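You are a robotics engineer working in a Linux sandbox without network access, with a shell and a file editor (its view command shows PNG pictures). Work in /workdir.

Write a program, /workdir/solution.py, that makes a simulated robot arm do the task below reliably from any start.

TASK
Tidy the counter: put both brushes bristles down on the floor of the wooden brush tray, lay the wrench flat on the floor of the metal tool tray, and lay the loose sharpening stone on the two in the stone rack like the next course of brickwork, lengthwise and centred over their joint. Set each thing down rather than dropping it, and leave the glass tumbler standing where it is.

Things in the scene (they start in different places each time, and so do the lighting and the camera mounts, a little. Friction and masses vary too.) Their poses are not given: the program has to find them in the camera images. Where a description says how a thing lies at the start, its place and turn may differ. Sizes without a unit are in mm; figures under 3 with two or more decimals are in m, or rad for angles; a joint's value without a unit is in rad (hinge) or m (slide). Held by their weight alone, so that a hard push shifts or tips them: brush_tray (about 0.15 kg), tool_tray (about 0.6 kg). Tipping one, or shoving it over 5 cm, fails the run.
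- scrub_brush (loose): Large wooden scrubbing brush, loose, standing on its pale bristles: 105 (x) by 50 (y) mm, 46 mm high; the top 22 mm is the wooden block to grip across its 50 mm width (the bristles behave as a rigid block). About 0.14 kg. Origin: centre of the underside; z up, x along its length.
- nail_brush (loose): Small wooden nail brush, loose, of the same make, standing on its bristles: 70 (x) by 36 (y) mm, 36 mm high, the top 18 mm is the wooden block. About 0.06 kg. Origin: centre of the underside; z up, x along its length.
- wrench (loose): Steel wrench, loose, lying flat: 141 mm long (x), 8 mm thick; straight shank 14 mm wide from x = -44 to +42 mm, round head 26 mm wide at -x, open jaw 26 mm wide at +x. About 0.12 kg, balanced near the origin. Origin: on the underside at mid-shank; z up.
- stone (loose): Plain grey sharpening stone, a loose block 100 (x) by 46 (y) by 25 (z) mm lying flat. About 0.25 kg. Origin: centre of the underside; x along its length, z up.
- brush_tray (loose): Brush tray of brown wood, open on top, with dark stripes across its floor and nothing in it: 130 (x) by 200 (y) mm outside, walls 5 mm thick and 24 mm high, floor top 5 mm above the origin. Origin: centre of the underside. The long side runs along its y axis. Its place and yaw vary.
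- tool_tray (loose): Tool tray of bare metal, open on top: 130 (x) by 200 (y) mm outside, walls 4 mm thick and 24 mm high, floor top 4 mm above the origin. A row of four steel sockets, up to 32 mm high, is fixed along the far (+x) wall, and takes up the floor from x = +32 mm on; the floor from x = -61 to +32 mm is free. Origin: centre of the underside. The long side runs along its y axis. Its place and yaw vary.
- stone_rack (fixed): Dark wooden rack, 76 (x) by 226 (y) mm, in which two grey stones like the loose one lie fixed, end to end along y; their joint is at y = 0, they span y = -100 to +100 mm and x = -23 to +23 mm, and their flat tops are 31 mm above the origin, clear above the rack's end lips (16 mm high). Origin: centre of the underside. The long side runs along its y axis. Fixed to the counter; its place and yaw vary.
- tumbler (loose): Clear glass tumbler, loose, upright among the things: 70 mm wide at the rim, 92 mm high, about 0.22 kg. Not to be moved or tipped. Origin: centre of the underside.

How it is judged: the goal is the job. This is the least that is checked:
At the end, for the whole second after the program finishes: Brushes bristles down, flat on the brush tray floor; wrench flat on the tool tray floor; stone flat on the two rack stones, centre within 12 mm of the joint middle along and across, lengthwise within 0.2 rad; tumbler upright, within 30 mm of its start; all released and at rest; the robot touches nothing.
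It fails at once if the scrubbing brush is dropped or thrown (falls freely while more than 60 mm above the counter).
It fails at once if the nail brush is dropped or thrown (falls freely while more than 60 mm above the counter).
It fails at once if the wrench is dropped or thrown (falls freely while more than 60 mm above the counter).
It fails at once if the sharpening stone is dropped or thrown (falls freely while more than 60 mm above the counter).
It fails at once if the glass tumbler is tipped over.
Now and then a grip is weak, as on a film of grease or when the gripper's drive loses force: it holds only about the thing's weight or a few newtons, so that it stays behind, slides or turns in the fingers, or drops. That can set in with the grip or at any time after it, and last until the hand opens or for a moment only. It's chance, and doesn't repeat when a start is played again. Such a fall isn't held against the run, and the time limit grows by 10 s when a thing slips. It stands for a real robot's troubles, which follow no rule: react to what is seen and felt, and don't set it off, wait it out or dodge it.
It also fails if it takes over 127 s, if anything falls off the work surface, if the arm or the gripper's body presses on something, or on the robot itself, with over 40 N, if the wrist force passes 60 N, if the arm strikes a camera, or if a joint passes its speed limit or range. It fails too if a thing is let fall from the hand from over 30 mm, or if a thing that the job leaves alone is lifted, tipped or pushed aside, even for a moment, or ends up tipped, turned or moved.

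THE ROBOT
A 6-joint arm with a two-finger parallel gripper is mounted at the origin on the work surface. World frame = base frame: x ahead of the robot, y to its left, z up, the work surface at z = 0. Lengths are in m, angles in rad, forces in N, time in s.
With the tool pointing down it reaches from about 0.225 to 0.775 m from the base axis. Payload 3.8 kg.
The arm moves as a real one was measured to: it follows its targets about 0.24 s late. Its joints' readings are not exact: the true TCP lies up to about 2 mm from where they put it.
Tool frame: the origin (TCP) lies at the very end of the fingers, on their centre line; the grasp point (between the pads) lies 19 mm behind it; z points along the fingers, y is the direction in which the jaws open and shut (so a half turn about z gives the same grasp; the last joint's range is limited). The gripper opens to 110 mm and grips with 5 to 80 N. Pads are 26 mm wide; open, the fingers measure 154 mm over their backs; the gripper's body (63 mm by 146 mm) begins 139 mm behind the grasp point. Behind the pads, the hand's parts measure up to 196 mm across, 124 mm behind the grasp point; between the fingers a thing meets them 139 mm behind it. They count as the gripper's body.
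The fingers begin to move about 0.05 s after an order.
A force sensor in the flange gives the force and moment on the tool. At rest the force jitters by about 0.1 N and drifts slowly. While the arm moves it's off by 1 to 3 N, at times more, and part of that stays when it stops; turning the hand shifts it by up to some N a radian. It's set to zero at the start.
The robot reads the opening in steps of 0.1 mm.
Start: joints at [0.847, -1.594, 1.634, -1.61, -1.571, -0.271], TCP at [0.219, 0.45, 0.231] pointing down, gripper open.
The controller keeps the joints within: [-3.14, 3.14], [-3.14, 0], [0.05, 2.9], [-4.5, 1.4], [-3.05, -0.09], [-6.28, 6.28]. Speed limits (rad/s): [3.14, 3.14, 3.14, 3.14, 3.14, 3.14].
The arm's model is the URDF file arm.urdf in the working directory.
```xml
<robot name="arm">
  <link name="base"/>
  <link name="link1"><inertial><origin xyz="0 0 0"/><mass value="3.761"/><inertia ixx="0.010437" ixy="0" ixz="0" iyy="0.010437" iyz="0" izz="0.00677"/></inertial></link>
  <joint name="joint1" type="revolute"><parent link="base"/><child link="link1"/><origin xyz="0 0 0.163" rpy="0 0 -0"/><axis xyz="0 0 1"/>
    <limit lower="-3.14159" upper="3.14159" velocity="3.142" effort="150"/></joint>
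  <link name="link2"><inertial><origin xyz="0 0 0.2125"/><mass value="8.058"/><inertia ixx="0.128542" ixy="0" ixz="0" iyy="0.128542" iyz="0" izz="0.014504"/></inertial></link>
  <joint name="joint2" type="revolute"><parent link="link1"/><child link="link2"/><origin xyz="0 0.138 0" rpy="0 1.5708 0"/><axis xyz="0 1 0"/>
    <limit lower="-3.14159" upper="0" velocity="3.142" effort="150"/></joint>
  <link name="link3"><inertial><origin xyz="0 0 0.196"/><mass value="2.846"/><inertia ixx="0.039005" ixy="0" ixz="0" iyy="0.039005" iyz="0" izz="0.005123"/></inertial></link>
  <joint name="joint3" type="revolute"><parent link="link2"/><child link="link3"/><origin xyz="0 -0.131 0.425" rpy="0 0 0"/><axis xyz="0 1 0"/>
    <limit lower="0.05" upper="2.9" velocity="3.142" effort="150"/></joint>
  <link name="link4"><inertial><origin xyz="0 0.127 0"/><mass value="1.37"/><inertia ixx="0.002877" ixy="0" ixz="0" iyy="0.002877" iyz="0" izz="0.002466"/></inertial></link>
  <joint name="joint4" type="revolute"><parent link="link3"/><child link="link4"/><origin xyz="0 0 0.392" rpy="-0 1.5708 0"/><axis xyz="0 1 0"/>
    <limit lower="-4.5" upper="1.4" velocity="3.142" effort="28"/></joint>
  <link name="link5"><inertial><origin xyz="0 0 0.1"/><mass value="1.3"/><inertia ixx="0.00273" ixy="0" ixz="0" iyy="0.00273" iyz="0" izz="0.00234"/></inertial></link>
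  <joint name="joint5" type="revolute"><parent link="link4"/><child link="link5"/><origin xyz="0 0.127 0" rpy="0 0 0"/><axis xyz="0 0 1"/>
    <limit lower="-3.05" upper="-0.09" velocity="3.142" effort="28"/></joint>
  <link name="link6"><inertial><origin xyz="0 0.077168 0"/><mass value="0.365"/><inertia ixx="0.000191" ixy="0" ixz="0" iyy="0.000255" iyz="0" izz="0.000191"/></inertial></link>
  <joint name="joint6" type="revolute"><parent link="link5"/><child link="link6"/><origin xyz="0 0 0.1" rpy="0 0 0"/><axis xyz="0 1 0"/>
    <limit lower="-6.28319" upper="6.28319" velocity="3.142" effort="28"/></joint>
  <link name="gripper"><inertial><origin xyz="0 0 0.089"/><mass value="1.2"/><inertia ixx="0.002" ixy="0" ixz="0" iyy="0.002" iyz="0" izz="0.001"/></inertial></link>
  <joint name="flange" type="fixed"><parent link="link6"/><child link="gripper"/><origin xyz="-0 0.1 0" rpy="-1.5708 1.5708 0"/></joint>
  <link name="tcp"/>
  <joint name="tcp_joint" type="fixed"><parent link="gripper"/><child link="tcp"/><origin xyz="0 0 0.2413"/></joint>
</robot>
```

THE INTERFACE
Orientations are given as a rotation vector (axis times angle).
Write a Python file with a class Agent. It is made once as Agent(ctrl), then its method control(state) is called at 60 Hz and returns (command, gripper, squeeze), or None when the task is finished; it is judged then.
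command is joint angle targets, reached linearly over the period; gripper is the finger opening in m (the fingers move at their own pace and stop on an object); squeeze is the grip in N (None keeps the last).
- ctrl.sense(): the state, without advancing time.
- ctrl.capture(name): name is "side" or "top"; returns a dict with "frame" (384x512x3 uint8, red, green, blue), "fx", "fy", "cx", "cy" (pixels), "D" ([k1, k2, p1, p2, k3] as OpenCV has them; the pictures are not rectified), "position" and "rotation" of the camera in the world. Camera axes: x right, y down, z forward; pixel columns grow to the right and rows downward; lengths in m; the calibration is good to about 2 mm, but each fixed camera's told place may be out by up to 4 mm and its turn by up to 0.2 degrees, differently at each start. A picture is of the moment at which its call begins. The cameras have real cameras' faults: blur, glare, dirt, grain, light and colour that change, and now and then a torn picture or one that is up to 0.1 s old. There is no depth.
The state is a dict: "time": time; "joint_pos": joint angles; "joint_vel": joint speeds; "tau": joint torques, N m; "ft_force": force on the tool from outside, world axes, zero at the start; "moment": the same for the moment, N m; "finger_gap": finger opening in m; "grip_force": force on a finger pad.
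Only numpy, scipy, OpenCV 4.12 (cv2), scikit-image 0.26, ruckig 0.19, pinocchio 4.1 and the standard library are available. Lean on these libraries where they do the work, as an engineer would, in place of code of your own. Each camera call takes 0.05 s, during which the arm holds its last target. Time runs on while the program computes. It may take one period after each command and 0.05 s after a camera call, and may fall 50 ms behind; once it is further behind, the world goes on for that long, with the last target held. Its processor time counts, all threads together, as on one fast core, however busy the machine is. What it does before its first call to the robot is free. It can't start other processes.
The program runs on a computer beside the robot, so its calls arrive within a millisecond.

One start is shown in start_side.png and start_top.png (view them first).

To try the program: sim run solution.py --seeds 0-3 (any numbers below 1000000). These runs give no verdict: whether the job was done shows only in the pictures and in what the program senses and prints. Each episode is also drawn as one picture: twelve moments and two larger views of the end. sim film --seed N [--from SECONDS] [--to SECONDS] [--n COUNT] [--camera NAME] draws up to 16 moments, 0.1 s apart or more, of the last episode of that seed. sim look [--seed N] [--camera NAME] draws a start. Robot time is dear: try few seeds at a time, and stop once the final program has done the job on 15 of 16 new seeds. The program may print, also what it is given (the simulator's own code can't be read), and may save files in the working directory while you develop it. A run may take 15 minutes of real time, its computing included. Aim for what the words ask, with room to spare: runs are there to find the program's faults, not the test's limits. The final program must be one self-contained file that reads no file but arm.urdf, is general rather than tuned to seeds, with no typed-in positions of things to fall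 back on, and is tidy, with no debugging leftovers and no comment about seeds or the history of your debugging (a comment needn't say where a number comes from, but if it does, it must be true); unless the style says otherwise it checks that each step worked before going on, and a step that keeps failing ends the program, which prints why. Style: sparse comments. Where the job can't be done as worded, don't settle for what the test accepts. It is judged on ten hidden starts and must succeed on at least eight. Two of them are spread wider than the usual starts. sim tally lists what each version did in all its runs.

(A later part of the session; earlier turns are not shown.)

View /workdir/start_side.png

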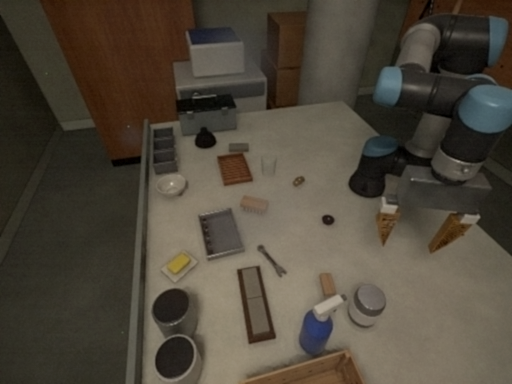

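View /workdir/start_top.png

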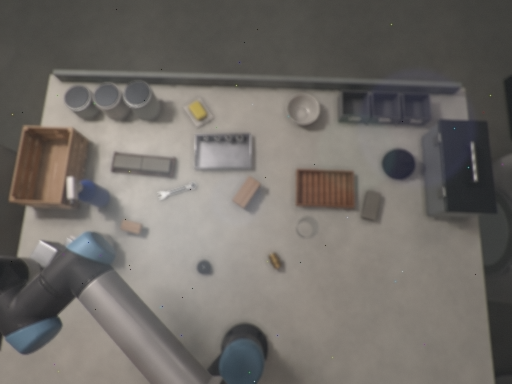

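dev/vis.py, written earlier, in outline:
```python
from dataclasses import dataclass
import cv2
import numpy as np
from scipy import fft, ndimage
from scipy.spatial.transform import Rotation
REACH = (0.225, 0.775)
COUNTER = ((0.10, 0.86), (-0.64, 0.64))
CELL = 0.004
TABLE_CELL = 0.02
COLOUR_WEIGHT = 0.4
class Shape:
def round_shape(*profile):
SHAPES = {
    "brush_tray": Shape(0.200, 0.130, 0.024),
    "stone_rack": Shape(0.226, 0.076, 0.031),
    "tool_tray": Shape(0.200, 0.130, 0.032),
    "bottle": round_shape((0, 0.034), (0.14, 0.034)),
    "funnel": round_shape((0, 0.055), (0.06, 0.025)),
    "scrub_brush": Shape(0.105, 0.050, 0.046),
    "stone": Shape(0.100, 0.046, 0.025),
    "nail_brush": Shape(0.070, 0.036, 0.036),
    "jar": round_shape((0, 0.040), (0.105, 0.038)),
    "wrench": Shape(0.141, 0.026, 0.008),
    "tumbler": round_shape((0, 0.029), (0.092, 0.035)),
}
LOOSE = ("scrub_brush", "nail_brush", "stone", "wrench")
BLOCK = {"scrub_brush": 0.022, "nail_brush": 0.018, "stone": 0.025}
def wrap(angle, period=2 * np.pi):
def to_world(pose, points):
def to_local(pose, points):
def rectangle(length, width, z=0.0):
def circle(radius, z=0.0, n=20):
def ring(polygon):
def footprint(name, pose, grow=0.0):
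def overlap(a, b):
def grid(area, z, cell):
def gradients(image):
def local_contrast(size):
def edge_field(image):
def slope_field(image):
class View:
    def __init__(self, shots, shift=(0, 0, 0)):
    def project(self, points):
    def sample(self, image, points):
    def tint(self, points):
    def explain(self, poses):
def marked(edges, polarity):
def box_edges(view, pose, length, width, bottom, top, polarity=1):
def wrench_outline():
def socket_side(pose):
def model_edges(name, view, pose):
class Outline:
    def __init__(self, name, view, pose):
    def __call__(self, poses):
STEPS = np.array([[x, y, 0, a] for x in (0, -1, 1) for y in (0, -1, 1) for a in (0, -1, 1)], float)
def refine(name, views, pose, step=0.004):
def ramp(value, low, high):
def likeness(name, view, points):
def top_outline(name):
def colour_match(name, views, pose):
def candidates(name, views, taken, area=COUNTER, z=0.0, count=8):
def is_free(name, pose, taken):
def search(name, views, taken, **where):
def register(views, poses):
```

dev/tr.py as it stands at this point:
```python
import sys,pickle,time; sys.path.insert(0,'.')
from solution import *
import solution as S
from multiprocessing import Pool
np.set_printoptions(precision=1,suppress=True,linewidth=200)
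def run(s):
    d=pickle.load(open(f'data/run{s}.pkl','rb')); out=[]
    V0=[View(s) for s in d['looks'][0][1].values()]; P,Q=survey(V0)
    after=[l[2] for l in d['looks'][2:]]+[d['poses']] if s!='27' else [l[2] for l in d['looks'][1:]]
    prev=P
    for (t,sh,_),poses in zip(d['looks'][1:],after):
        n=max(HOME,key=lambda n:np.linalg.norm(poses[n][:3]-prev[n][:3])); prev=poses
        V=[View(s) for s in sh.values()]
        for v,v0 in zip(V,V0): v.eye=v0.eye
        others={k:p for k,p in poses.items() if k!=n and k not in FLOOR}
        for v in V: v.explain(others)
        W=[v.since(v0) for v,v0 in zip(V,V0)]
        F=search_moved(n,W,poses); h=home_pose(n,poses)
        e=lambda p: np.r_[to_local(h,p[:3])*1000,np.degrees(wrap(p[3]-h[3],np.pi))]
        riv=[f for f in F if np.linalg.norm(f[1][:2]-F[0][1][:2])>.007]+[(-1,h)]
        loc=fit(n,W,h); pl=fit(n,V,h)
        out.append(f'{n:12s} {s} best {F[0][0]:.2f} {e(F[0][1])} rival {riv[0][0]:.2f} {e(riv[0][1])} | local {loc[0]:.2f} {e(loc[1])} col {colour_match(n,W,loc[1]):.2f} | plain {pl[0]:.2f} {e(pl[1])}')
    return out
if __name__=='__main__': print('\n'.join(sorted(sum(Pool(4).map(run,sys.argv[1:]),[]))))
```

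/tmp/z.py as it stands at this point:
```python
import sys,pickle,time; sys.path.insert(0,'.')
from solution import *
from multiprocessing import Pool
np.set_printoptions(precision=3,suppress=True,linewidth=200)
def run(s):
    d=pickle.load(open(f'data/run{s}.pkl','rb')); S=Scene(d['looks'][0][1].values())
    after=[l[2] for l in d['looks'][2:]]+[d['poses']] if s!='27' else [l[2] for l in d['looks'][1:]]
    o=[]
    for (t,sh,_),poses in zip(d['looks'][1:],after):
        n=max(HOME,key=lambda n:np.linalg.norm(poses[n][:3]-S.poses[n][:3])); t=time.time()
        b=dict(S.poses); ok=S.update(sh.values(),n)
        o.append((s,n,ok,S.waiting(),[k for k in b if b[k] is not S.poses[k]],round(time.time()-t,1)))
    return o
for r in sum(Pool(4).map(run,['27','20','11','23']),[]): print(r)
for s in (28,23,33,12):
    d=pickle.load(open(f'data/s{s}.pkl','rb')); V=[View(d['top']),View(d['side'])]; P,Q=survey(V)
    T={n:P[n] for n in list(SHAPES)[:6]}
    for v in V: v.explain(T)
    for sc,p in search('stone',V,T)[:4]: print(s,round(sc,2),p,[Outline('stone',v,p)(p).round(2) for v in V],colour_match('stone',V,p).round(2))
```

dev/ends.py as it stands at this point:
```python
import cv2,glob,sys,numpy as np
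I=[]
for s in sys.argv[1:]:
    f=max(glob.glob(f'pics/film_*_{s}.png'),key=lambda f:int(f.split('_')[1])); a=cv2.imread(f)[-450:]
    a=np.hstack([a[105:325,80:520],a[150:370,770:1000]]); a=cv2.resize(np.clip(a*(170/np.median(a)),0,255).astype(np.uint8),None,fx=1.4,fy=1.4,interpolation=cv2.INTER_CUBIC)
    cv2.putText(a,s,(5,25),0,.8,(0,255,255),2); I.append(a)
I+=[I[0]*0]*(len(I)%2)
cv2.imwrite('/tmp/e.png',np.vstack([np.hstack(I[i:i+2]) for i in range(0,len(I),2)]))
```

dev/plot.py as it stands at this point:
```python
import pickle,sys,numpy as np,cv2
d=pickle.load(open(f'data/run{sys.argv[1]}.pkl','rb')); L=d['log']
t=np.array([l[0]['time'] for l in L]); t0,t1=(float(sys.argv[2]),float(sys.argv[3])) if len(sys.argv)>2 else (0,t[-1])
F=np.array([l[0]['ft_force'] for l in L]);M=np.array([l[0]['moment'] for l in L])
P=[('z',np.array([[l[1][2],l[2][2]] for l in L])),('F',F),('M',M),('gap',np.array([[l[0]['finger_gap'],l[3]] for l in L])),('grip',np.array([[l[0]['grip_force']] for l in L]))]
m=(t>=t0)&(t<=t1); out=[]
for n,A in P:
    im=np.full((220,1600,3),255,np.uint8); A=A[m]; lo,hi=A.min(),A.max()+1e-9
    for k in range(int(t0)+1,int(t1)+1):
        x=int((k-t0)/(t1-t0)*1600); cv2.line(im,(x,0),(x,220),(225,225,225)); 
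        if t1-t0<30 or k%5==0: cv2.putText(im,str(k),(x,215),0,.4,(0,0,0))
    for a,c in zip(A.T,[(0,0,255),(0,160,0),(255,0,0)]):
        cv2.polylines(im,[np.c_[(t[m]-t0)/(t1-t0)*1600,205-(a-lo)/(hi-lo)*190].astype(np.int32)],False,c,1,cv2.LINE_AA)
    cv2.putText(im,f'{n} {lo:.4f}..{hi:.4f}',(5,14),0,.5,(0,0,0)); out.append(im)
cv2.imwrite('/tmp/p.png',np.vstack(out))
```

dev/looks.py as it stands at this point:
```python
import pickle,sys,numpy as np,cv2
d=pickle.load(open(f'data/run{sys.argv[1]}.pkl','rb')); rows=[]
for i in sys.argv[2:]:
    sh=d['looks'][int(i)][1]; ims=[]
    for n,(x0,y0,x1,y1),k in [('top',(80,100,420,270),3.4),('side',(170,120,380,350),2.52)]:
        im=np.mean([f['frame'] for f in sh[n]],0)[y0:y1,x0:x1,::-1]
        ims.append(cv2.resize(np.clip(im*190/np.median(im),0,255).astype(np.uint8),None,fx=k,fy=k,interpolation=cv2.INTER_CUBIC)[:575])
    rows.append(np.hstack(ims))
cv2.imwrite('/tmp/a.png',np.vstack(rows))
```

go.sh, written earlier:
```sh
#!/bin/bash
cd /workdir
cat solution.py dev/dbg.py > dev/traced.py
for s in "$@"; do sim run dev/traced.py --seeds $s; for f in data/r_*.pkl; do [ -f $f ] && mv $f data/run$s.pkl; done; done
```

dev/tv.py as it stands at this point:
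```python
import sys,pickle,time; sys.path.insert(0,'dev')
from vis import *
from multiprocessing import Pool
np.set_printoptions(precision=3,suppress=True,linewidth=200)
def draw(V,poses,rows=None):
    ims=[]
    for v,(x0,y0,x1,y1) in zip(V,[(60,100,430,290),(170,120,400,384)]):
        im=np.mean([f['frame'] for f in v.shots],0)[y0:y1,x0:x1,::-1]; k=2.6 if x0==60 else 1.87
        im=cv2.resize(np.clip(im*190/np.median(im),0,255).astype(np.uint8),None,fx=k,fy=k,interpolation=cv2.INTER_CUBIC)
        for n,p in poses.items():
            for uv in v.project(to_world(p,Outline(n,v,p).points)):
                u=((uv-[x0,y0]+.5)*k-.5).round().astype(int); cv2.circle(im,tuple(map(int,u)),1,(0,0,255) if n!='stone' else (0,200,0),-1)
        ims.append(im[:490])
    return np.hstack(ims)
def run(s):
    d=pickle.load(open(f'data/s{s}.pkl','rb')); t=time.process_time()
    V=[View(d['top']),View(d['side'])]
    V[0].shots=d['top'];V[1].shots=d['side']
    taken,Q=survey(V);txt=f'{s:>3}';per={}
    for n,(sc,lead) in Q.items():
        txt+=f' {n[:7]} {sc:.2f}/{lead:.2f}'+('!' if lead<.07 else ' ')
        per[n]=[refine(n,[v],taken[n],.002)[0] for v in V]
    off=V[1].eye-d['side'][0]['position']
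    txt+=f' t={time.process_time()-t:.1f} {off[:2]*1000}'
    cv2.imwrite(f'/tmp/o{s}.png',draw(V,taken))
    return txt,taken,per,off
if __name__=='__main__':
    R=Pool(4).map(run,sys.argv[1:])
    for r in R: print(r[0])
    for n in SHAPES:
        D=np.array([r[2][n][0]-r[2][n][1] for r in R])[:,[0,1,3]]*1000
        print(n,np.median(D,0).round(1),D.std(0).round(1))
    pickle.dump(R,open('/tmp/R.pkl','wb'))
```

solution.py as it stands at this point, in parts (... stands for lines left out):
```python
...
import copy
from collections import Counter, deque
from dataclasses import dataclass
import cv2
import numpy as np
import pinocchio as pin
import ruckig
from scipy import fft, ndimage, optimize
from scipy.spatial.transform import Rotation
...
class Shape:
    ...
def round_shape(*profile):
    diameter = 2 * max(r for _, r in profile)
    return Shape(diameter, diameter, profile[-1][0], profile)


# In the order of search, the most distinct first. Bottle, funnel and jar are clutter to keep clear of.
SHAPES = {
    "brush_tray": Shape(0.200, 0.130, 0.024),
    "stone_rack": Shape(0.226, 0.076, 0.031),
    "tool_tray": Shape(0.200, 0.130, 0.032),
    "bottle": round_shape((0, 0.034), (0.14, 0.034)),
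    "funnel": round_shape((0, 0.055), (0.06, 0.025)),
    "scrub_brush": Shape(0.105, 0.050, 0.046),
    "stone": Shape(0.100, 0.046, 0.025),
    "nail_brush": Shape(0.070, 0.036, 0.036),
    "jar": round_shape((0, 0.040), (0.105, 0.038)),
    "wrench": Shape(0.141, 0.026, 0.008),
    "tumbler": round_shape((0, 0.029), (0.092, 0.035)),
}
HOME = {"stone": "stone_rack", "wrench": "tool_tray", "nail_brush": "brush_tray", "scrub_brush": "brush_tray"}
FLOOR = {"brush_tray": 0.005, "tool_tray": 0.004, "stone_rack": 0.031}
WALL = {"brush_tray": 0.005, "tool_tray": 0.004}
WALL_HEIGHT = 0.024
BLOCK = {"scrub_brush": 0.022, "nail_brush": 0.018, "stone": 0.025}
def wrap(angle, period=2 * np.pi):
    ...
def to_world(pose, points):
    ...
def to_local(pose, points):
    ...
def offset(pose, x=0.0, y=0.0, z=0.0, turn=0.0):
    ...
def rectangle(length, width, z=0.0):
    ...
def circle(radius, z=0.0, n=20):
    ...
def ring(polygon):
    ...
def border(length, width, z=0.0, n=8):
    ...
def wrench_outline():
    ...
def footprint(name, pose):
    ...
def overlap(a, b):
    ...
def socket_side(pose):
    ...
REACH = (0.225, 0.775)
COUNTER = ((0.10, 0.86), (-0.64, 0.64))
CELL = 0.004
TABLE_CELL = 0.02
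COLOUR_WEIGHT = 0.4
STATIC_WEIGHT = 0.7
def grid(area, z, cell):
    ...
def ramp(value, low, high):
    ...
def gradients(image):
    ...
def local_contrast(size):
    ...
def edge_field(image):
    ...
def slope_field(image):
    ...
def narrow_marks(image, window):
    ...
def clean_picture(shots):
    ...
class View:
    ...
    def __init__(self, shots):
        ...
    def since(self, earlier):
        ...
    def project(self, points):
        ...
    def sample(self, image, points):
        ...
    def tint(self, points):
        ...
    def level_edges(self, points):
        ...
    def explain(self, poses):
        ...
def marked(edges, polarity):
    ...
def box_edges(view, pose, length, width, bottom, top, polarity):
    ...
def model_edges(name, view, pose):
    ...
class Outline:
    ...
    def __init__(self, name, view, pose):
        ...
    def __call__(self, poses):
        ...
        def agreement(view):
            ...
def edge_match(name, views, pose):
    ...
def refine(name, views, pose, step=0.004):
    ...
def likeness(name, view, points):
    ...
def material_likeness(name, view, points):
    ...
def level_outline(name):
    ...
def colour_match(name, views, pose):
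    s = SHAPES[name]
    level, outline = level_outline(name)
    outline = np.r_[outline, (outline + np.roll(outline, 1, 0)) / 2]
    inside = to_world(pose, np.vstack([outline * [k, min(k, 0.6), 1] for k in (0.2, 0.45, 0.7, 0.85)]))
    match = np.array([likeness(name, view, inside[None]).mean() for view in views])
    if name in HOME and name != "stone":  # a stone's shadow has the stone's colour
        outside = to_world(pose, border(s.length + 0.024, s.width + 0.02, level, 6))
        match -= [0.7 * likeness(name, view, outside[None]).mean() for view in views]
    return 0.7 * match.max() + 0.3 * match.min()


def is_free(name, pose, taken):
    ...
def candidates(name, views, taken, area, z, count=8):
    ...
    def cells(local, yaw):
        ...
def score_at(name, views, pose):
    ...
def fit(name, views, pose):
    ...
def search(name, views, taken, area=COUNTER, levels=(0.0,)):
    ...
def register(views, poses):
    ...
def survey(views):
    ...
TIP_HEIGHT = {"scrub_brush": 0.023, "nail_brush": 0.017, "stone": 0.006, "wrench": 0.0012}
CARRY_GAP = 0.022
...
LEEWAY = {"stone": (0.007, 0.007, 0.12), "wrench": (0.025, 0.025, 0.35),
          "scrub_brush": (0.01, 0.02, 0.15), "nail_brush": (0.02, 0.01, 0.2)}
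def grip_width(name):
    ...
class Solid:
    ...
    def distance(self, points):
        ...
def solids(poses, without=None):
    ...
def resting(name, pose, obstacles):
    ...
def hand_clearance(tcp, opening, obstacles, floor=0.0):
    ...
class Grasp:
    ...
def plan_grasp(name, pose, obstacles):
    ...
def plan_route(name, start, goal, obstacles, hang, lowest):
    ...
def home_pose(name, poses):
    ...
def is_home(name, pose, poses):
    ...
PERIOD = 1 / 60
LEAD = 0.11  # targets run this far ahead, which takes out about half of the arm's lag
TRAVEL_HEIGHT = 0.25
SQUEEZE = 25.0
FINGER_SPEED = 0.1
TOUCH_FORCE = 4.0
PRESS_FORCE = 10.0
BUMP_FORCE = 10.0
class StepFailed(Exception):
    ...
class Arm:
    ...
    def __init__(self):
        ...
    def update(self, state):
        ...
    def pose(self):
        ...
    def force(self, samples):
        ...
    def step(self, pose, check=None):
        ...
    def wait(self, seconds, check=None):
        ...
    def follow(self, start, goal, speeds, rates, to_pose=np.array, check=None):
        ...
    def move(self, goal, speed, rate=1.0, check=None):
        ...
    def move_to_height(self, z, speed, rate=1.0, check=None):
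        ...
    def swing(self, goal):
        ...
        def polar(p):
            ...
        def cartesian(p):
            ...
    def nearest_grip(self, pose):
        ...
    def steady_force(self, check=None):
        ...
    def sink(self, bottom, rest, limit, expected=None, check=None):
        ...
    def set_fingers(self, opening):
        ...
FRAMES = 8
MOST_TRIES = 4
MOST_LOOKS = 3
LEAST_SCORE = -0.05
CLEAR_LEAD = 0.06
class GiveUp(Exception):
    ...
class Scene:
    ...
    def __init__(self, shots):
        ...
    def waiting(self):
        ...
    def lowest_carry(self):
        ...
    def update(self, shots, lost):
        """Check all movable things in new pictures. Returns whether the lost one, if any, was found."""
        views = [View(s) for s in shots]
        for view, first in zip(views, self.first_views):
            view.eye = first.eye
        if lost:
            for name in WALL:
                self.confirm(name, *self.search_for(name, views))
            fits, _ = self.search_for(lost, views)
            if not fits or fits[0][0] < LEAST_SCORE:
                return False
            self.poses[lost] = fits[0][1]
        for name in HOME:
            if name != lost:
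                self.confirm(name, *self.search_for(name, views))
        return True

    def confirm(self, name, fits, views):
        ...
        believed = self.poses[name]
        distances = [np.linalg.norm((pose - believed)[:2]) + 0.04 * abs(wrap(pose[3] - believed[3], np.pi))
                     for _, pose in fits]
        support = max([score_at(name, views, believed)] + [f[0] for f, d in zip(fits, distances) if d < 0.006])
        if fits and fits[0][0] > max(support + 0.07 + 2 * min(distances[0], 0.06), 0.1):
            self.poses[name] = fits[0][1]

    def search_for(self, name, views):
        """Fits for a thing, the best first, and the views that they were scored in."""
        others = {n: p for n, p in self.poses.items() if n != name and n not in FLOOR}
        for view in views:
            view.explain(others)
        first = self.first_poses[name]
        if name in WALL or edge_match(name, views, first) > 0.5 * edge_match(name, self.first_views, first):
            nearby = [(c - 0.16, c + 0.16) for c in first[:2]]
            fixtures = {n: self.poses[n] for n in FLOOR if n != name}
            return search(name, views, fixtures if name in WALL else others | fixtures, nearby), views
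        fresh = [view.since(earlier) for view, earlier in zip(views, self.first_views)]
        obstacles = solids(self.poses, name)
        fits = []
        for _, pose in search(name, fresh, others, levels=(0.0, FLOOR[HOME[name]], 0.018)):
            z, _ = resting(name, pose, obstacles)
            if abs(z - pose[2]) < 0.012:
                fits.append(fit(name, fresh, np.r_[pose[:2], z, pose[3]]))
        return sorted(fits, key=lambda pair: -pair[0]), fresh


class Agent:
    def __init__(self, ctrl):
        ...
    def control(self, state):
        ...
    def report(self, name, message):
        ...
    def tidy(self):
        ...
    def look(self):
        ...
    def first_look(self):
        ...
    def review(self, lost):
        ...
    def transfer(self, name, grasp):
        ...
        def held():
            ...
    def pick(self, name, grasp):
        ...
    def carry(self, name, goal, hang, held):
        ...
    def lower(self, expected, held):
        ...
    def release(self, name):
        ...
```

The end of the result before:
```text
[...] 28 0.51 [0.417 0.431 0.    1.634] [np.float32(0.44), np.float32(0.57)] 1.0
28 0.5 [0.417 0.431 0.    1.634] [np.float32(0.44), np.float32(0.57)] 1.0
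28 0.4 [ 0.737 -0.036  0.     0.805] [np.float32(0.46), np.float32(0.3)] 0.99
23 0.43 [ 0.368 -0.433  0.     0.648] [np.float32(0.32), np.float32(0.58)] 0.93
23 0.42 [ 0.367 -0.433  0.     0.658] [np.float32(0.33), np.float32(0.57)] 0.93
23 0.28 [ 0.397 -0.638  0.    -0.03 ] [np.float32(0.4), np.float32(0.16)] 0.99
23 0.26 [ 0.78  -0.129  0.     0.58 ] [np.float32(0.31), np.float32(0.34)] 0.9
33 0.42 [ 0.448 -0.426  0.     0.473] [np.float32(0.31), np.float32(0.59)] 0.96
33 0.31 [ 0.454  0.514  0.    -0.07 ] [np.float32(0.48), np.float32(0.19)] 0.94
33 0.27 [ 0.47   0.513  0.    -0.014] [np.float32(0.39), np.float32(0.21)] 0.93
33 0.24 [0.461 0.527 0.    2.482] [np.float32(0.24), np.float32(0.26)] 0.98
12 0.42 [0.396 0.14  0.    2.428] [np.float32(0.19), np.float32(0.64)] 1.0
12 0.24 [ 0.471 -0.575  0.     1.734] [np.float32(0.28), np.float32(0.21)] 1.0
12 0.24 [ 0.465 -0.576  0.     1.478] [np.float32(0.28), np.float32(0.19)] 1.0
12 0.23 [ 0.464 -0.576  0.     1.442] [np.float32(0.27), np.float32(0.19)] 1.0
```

```bash
cd /workdir; python - <<'E'
s=open('solution.py').read()
s=s.replace('''    if name in HOME and name != "stone":  # a stone's shadow has the stone's colour
''','''    if name == "stone":  # shadows share its colour, but are less even
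        match *= [0.4 + 0.6 * ramp(view.sample(view.colour, inside)[:48, 0].std() if 0 else unevenness(view, inside), 0.08, 0.03) for view in views]
    elif name in HOME:
''').replace("view.sample(view.colour, inside)[:48, 0].std() if 0 else unevenness(view, inside)","view.sample(view.colour, inside)[:, 0].std()")
s=s.replace('''    "jar": round_shape((0, 0.040), (0.105, 0.038)),
''','').replace('''    "stone": Shape(0.100, 0.046, 0.025),
    "nail_brush": Shape(0.070, 0.036, 0.036),
''','''    "nail_brush": Shape(0.070, 0.036, 0.036),
    "jar": round_shape((0, 0.040), (0.105, 0.038)),
    "stone": Shape(0.100, 0.046, 0.025),
''')
s=s.replace("self.search_for(lost, views)","self.search_for(lost, views, COUNTER)").replace("*self.search_for(name, views))","*self.search_for(name, views, area_round(self.poses[name])))")
s=s.replace("def search_for(self, name, views):","def search_for(self, name, views, area):").replace("search(name, fresh, others, levels=","search(name, fresh, others, area, levels=")
s=s.replace("            nearby = [(c - 0.16, c + 0.16) for c in first[:2]]\n","").replace("others | fixtures, nearby)","others | fixtures, area_round(first))")
s=s.replace("def ramp(","def area_round(pose):\n    return [(c - 0.16, c + 0.16) for c in pose[:2]]\n\n\ndef ramp(")
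open('solution.py','w').write(s)
E
sed -i 's/^from vis import \*/sys.path.insert(0,"."); from solution import */' dev/tv.py
export OMP_NUM_THREADS=1; cp /tmp/R.pkl /tmp/R0.pkl; python dev/tv.py $(seq 0 35) | head -36 | awk '{print $1,$14,$15,$16,$17,$18,$19,$20,$21,$22,$23}'; python -c "
import pickle,numpy as np
A=pickle.load(open('/tmp/R0.pkl','rb'));B=pickle.load(open('/tmp/R.pkl','rb'))
for s,(a,b) in enumerate(zip(A,B)):
  for n in a[1]:
    e=np.linalg.norm(a[1][n][:2]-b[1][n][:2])
    if e>.003: print(s,n,e)
"; python dev/tr.py 27 >/dev/null 2>&1; python /tmp/z.py | head -16
```

```text
0 nail_br 0.62/0.52 jar 0.30/0.12 stone 0.46/0.28 wrench 0.26/0.31 tumbler 0.24/0.11
1 nail_br 0.62/0.52 jar 0.26/0.09 stone 0.64/0.55 wrench 0.45/0.42 tumbler 0.22/0.16
2 nail_br 0.58/0.50 jar 0.30/0.14 stone 0.57/0.59 wrench 0.46/0.56 tumbler 0.35/0.29
3 nail_br 0.52/0.52 jar 0.39/0.27 stone 0.43/0.41 wrench 0.34/0.38 tumbler 0.21/0.14
4 nail_br 0.62/0.54 jar 0.33/0.22 stone 0.60/0.67 wrench 0.37/0.38 tumbler 0.20/0.12
5 nail_br 0.58/0.50 jar 0.29/0.11 stone 0.47/0.39 wrench 0.17/0.22 tumbler 0.19/0.10
6 nail_br 0.62/0.50 jar 0.26/0.14 stone 0.61/0.46 wrench 0.30/0.35 tumbler 0.26/0.20
7 nail_br 0.61/0.62 jar 0.33/0.21 stone 0.51/0.44 wrench 0.47/0.48 tumbler 0.33/0.22
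8 nail_br 0.62/0.47 jar 0.25/0.07 stone 0.61/0.52 wrench 0.28/0.30 tumbler 0.31/0.20
9 nail_br 0.63/0.60 jar 0.25/0.11 stone 0.49/0.33 wrench 0.36/0.42 tumbler 0.26/0.19
10 nail_br 0.58/0.34 jar 0.23/0.09 stone 0.61/0.52 wrench 0.33/0.26 tumbler 0.15/0.08
11 nail_br 0.31/0.21 jar 0.34/0.24 stone 0.51/0.61 wrench 0.11/0.15 tumbler 0.23/0.14
12 nail_br 0.56/0.40 jar 0.32/0.14 stone 0.42/0.37 wrench 0.16/0.12 tumbler 0.38/0.27
13 nail_br 0.65/0.47 jar 0.32/0.18 stone 0.66/0.52 wrench 0.29/0.37 tumbler 0.37/0.29
14 nail_br 0.60/0.51 jar 0.29/0.14 stone 0.48/0.33 wrench 0.39/0.37 tumbler 0.41/0.30
15 nail_br 0.56/0.49 jar 0.31/0.19 stone 0.60/0.43 wrench 0.25/0.29 tumbler 0.31/0.24
16 nail_br 0.51/0.38 jar 0.28/0.14 stone 0.44/0.39 wrench 0.14/0.12 tumbler 0.28/0.16
17 nail_br 0.60/0.38 jar 0.29/0.12 stone 0.56/0.48 wrench 0.32/0.36 tumbler 0.30/0.22
18 nail_br 0.63/0.40 jar 0.26/0.16 stone 0.63/0.68 wrench 0.41/0.59 tumbler 0.13/0.04!
19 nail_br 0.62/0.49 jar 0.28/0.14 stone 0.57/0.45 wrench 0.25/0.19 tumbler 0.23/0.12
20 nail_br 0.59/0.39 jar 0.30/0.17 stone 0.59/0.58 wrench 0.29/0.30 tumbler 0.31/0.23
21 nail_br 0.57/0.58 jar 0.28/0.12 stone 0.53/0.38 wrench 0.32/0.23 tumbler 0.32/0.24
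22 nail_br 0.48/0.42 jar 0.30/0.11 stone 0.60/0.59 wrench 0.29/0.26 tumbler 0.35/0.23
23 nail_br 0.64/0.53 jar 0.27/0.10 stone 0.30/0.16 wrench 0.24/0.20 tumbler 0.28/0.19
24 nail_br 0.57/0.62 jar 0.33/0.15 stone 0.55/0.58 wrench 0.23/0.30 tumbler 0.30/0.21
25 nail_br 0.56/0.54 jar 0.26/0.12 stone 0.48/0.31 wrench 0.28/0.33 tumbler 0.26/0.16
26 nail_br 0.60/0.48 jar 0.24/0.11 stone 0.55/0.43 wrench 0.44/0.62 tumbler 0.27/0.21
27 nail_br 0.66/0.65 jar 0.30/0.16 stone 0.55/0.39 wrench 0.30/0.28 tumbler 0.36/0.29
28 nail_br 0.53/0.49 jar 0.26/0.17 stone 0.46/0.23 wrench 0.29/0.23 tumbler 0.26/0.16
29 nail_br 0.59/0.54 jar 0.34/0.17 stone 0.48/0.42 wrench 0.40/0.37 tumbler 0.29/0.14
30 nail_br 0.67/0.69 jar 0.32/0.15 stone 0.60/0.65 wrench 0.19/0.12 tumbler 0.38/0.31
31 nail_br 0.63/0.40 jar 0.22/0.13 stone 0.49/0.59 wrench 0.14/0.35 tumbler 0.12/0.05!
32 nail_br 0.63/0.60 jar 0.31/0.14 stone 0.65/0.60 wrench 0.18/0.23 tumbler 0.36/0.26
33 nail_br 0.62/0.55 jar 0.29/0.17 stone 0.41/0.21 wrench 0.40/0.40 tumbler 0.19/0.12
34 nail_br 0.60/0.56 jar 0.27/0.09 stone 0.60/0.41 wrench 0.26/0.30 tumbler 0.40/0.28
35 nail_br 0.63/0.45 jar 0.31/0.21 stone 0.61/0.55 wrench 0.39/0.39 tumbler 0.27/0.20
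('27', 'stone', True, ['wrench', 'nail_brush', 'scrub_brush'], ['stone'], 1.1)
('27', 'wrench', True, ['nail_brush', 'scrub_brush'], ['wrench'], 2.3)
('27', 'nail_brush', True, ['scrub_brush'], ['nail_brush'], 2.5)
('27', 'scrub_brush', True, [], ['scrub_brush'], 2.6)
('20', 'wrench', True, ['stone', 'nail_brush', 'scrub_brush'], ['wrench'], 1.8)
('20', 'nail_brush', True, ['stone', 'scrub_brush'], ['nail_brush'], 1.9)
('20', 'scrub_brush', True, ['stone'], ['scrub_brush'], 2.5)
('20', 'stone', True, [], ['stone'], 2.8)
('11', 'stone', True, ['wrench', 'nail_brush', 'scrub_brush'], ['stone'], 1.7)
('11', 'wrench', True, ['nail_brush', 'scrub_brush'], ['wrench'], 2.3)
('11', 'nail_brush', True, ['scrub_brush'], ['nail_brush'], 2.6)
('11', 'scrub_brush', True, [], ['scrub_brush'], 2.2)
('23', 'stone', True, ['wrench', 'nail_brush', 'scrub_brush'], ['stone'], 1.3)
('23', 'wrench', True, ['nail_brush', 'scrub_brush'], ['wrench'], 1.5)
('23', 'nail_brush', True, ['scrub_brush'], ['nail_brush'], 2.1)
('23', 'scrub_brush', True, [], ['scrub_brush'], 3.0)
Exception ignored on flushing sys.stdout:
BrokenPipeError: [Errno 32] Broken pipe
```

```bash
cd /workdir; dev/go.sh 100 101 102 103 104 105 2>&1 | grep -v -e 'drawn' -e '^1 run' -e printed| cut -c1-300; python dev/ends.py 100 101 102 103 104 105
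```

View /tmp/e.png

```text
seed 100: ran (63.34 s, 6.19 s of it while the program computed)
  peaks (forces smoothed over 0.04 s; joint_speed as a share of its limit): {'wrist_N': 8.96, 'joint_speed': 0.56}
    16.5 s, stone: in its place.
    weak 22.71 14.802022241055965 0.01122
    level -1.1
    weak 26.81 14.71720432920847 0.011550000000000001
    30.0 s, wrench: in its place.
    44.5 s, nail_brush: in its place.
    59.4 s, scrub_brush: in its place.
    Done: everything is in its place.
    {'stone': '0.26 [2. 4. 0.]', 'wrench': '0.15 [ 0. -1.  0.]', 'nail_brush': '0.32 [5. 3. 0.]', 'scrub_brush': '0.54 [ 1. -4.  0.]'} []
seed 101: ran (63.21 s, 5.46 s of it while the program computed)
  peaks (forces smoothed over 0.04 s; joint_speed as a share of its limit): {'wrist_N': 7.8, 'joint_speed': 0.56}
    15.3 s, stone: in its place.
    30.1 s, wrench: in its place.
    45.6 s, nail_brush: in its place.
    59.9 s, scrub_brush: in its place.
    Done: everything is in its place.
    {'stone': '0.21 [-2.  2.  0.]', 'wrench': '0.09 [-0.  3.  0.]', 'nail_brush': '0.39 [-2.  1.  0.]', 'scrub_brush': '0.44 [ 3. -2.  0.]'} []
seed 102: ran (65.08 s, 4.34 s of it while the program computed)
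  peaks (forces smoothed over 0.04 s; joint_speed as a share of its limit): {'wrist_N': 8.53, 'joint_speed': 0.56}
    16.6 s, stone: in its place.
    32.7 s, wrench: in its place.
    47.3 s, nail_brush: in its place.
    62.0 s, scrub_brush: in its place.
    Done: everything is in its place.
    {'stone': '0.25 [-1.  2.  0.]', 'wrench': '0.16 [-4.  1.  0.]', 'nail_brush': '0.27 [ 4. -1.  0.]', 'scrub_brush': '0.44 [-4.  2.  0.]'} []
seed 103: stopped at 78.59 s: the program stopped with an error, or used up its computing time (78.59 s, 5.97 s of it while the program computed)
  peaks (forces smoothed over 0.04 s; joint_speed as a share of its limit): {'wrist_N': 9.01, 'joint_speed': 0.56}
    Traceback (most recent call last):
      File "/workdir/dev/traced.py", line 1014, in control
        _pk.dump(dict(log=s.log, looks=s.looks, poses=s.scene.poses), open('data/r_%d.pkl' % _t.time_ns(), 'wb'))
        ~~~~~~~~^^^^^^^^^^^^^^^^^^^^^^^^^^^^^^^^^^^^^^^^^^^^^^^^^^^^^^^^^^^^^^^^^^^^^^^^^^^^^^^^^^^^^^^^^^^^^^^^^
    OSError: [Errno 27] File too large
    OVERRIDE stone [ 0.54   0.331  0.031 -1.58 ] [0.536 0.335 0.031 1.548] 0.23030642 0.06505385
    23.7 s, stone: in its place.
    40.9 s, wrench: in its place.
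    OVERRIDE nail_brush [ 0.637 -0.382  0.005 -3.162] [ 0.632 -0.372  0.005 -0.014] 0.45160738 0.06004729
    58.9 s, nail_brush: in its place.
    OVERRIDE scrub_brush [ 0.639 -0.294  0.005 -4.732] [ 0.635 -0.286  0.005  1.542] 0.3841962 0.10633276
    77.8 s, scrub_brush: in its place.
    Done: everything is in its place.
    {'stone': '0.23 [ 0. -0.  0.]', 'wrench': '0.12 [ 1. -2.  0.]', 'nail_brush': '0.28 [0. 0. 0.]', 'scrub_brush': '0.38 [8. 4. 0.]'} ['tumbler']
seed 104: ran (53.86 s, 3.81 s of it while the program computed)
  peaks (forces smoothed over 0.04 s; joint_speed as a share of its limit): {'wrist_N': 6.43, 'joint_speed': 0.47}
    OVERRIDE stone [ 0.613 -0.037  0.031 -1.524] [ 0.604 -0.038  0.031  1.624] 0.27327436 -0.012266524
    14.7 s, stone: not in its place.
    OVERRIDE stone [ 0.613 -0.037  0.031 -1.524] [ 0.604 -0.038  0.031  1.614] 0.27348047 -0.012005724
    26.7 s, stone: not in its place.
    OVERRIDE stone [ 0.613 -0.037  0.031 -1.524] [ 0.604 -0.037  0.031  1.614] 0.27635399 0.0058702976
    38.8 s, stone: not in its place.
    OVERRIDE stone [ 0.613 -0.037  0.031 -1.524] [ 0.604 -0.038  0.031  1.604] 0.27786687 -0.005266413
    50.8 s, stone: not in its place.
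    Stopping: the stone is not in its place after 4 tries.
    {'stone': '0.28 [ 0. -9.  0.]'} []
seed 105: ran (62.46 s, 6.12 s of it while the program computed)
  peaks (forces smoothed over 0.04 s; joint_speed as a share of its limit): {'wrist_N': 8.93, 'joint_speed': 0.57}
    16.0 s, stone: in its place.
    30.7 s, wrench: in its place.
    weak 37.08 12.233284413814545 0.03476
    level -6.0
    42.3 s, nail_brush: it came to rest -6 mm from the expected height.
    44.9 s, nail_brush: in its place.
    58.6 s, scrub_brush: in its place.
    Done: everything is in its place.
    {'stone': '0.25 [ 2. -1.  0.]', 'wrench': '0.29 [ 7. -1.  0.]', 'nail_brush': '0.46 [-0. -1.  0.]', 'scrub_brush': '0.36 [2. 2. 0.]'} []
```

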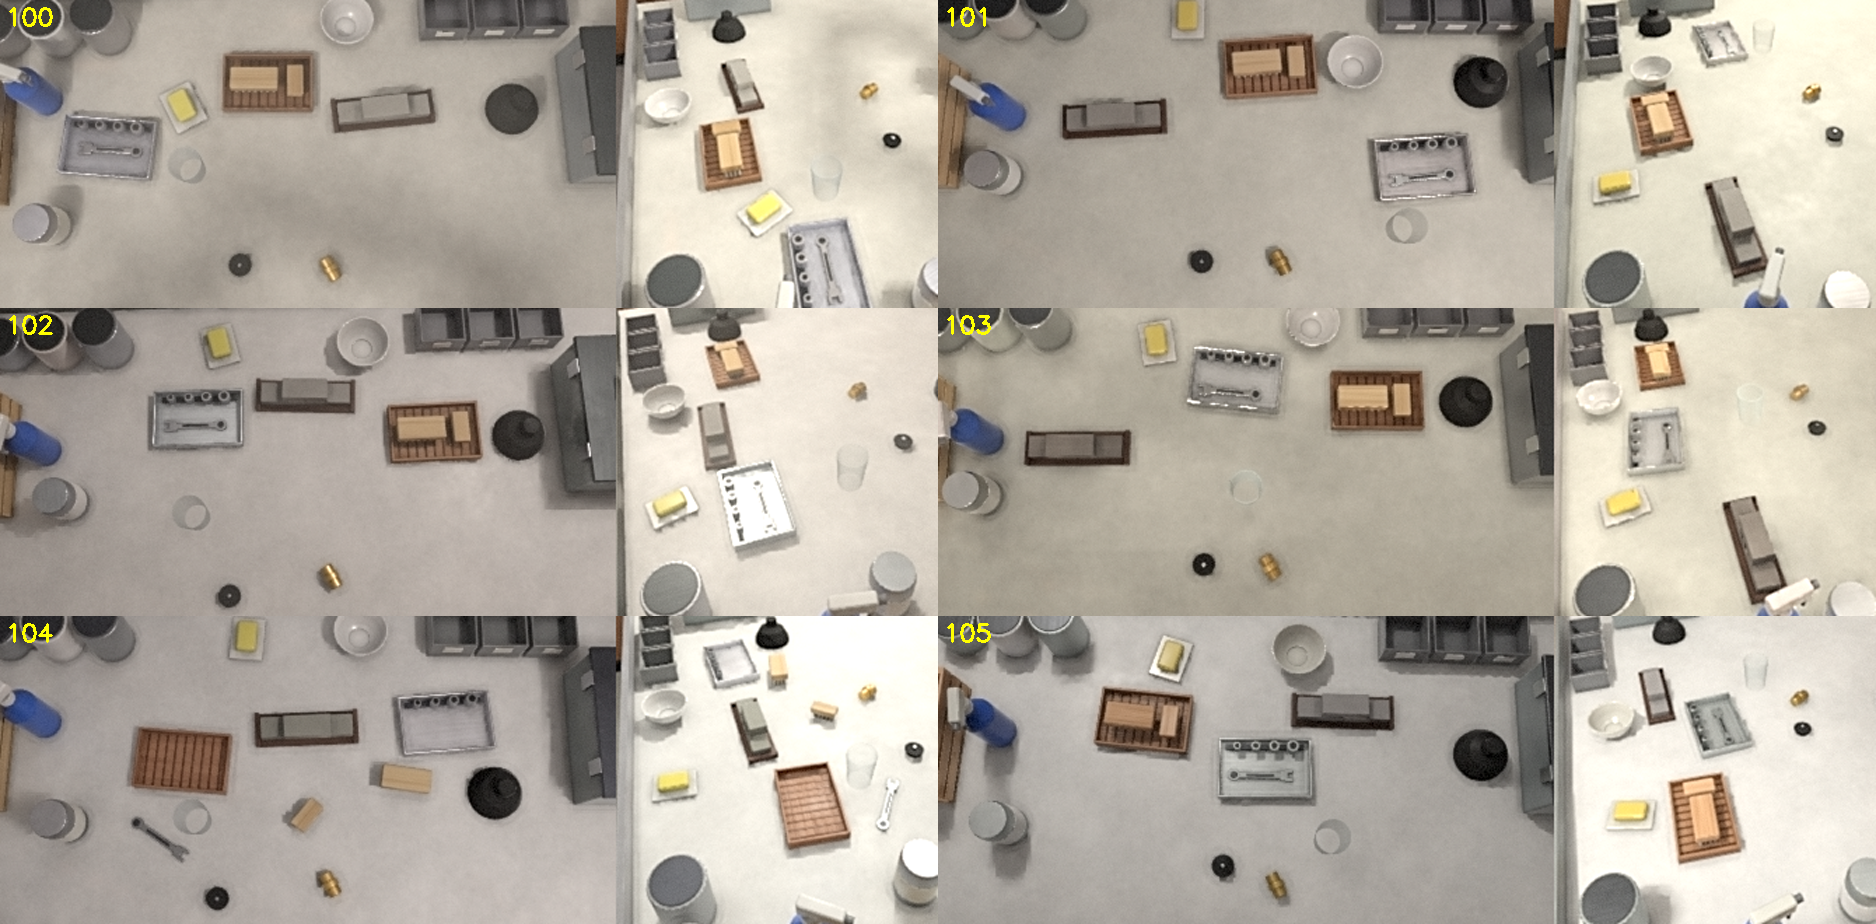

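```bash
cd /workdir; rm -f data/run103.pkl; cat > /tmp/z.py <<'E'
import sys,pickle,time; sys.path.insert(0,'.')
from solution import *
from multiprocessing import Pool
np.set_printoptions(precision=1,suppress=True,linewidth=200,floatmode='fixed',sign=' ')
def run(s):
    d=pickle.load(open(f'data/run{s}.pkl','rb')); S=Scene(d['looks'][0][1].values())
    V=[View(x) for x in d['looks'][-1][1].values()]; raw=[v.eye.copy() for v in V]
    L=d['log']; rel=[L[i][2] for i in range(1,len(L)) if L[i-1][3]==0 and L[i][3]>0]
    o=f'{s:>4} reg {(S.first_views[1].eye-raw[1])[:2]*1000/.65}'
    for n in ['stone','scrub_brush','nail_brush']:
        p=d['poses'][n]
        if p[2]==0: continue
        r=min(rel[::-1],key=lambda r:np.linalg.norm(r[:2]-p[:2])); r=np.r_[r[:2],p[2],r[3]]; o+=' '+n[:5]
        for v,f,e in zip(V,S.first_views,raw):
            v.eye=f.eye; q=refine(n,[v.since(f)],refine(n,[a.since(b) for a,b in zip(V,S.first_views)],p)[0] if 0 else p,.003)[0]
            o+=f' {((q-r)[:2]-(f.eye-e)[:2])*1000}'
    return o
print('\n'.join(Pool(4).map(run,'27 20 11 23 100 101 102 104 105'.split())))
E
OMP_NUM_THREADS=1 python /tmp/z.py; python dev/plot.py 105 35 45; cp /tmp/p.png /tmp/b.png;  python dev/looks.py 104 0 1
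```

View /tmp/b.png

View /tmp/a.png

```text
  27 reg [ 4.8 -6.5] stone [ 3.2 -3.8] [-1.6  4.2] scrub [ 2.3 -6.1] [-2.5  0.4] nail_ [ 2.2 -3.8] [-1.8  2.7]
  20 reg [-5.5 -1.3] stone [-4.9  1.0] [ 5.9  3.8] scrub [-2.0 -3.5] [ 2.0 -1.5] nail_ [-2.2 -2.8] [ 2.6 -1.5]
  11 reg [-8.2 -0.8] stone [-8.9  1.2] [ 3.1 -0.3] scrub [-7.4 -1.8] [ 1.6  0.5] nail_ [-4.6 -1.8] [ 3.6 -1.1]
  23 reg [-0.5 -3.7] stone [-1.7 -2.8] [-0.4  1.7] scrub [ 0.4 -5.1] [-1.3 -2.9] nail_ [ 1.1 -5.1] [-0.7 -1.4]
 100 reg [-5.2 -8.0] stone [-5.5 -2.1] [-3.3 10.4] scrub [-5.0 -3.5] [-0.5  6.7] nail_ [-6.5 -5.0] [-2.0  3.0]
 101 reg [-2.3  4.0] stone [-6.7 -3.1] [ 0.0 -3.3] scrub [-1.7 -1.6] [-0.9  0.4] nail_ [-3.2  2.2] [-0.2 -7.0]
 102 reg [ 1.7  7.5] stone [ 2.2  4.1] [ 1.2 -4.9] scrub [ 2.7  7.2] [ 1.7  1.2] nail_ [ 5.7  2.8] [  2.5 -12.2]
 104 reg [-3.3  2.5] stone [-10.8  -0.4] [-6.0 -0.6]
 105 reg [ 8.3  5.7] stone [ 2.3  3.4] [-3.7 -0.8] scrub [ 3.5 -0.3] [-3.2 -4.5] nail_ [ 3.1  6.6] [-4.4 -0.7]
```

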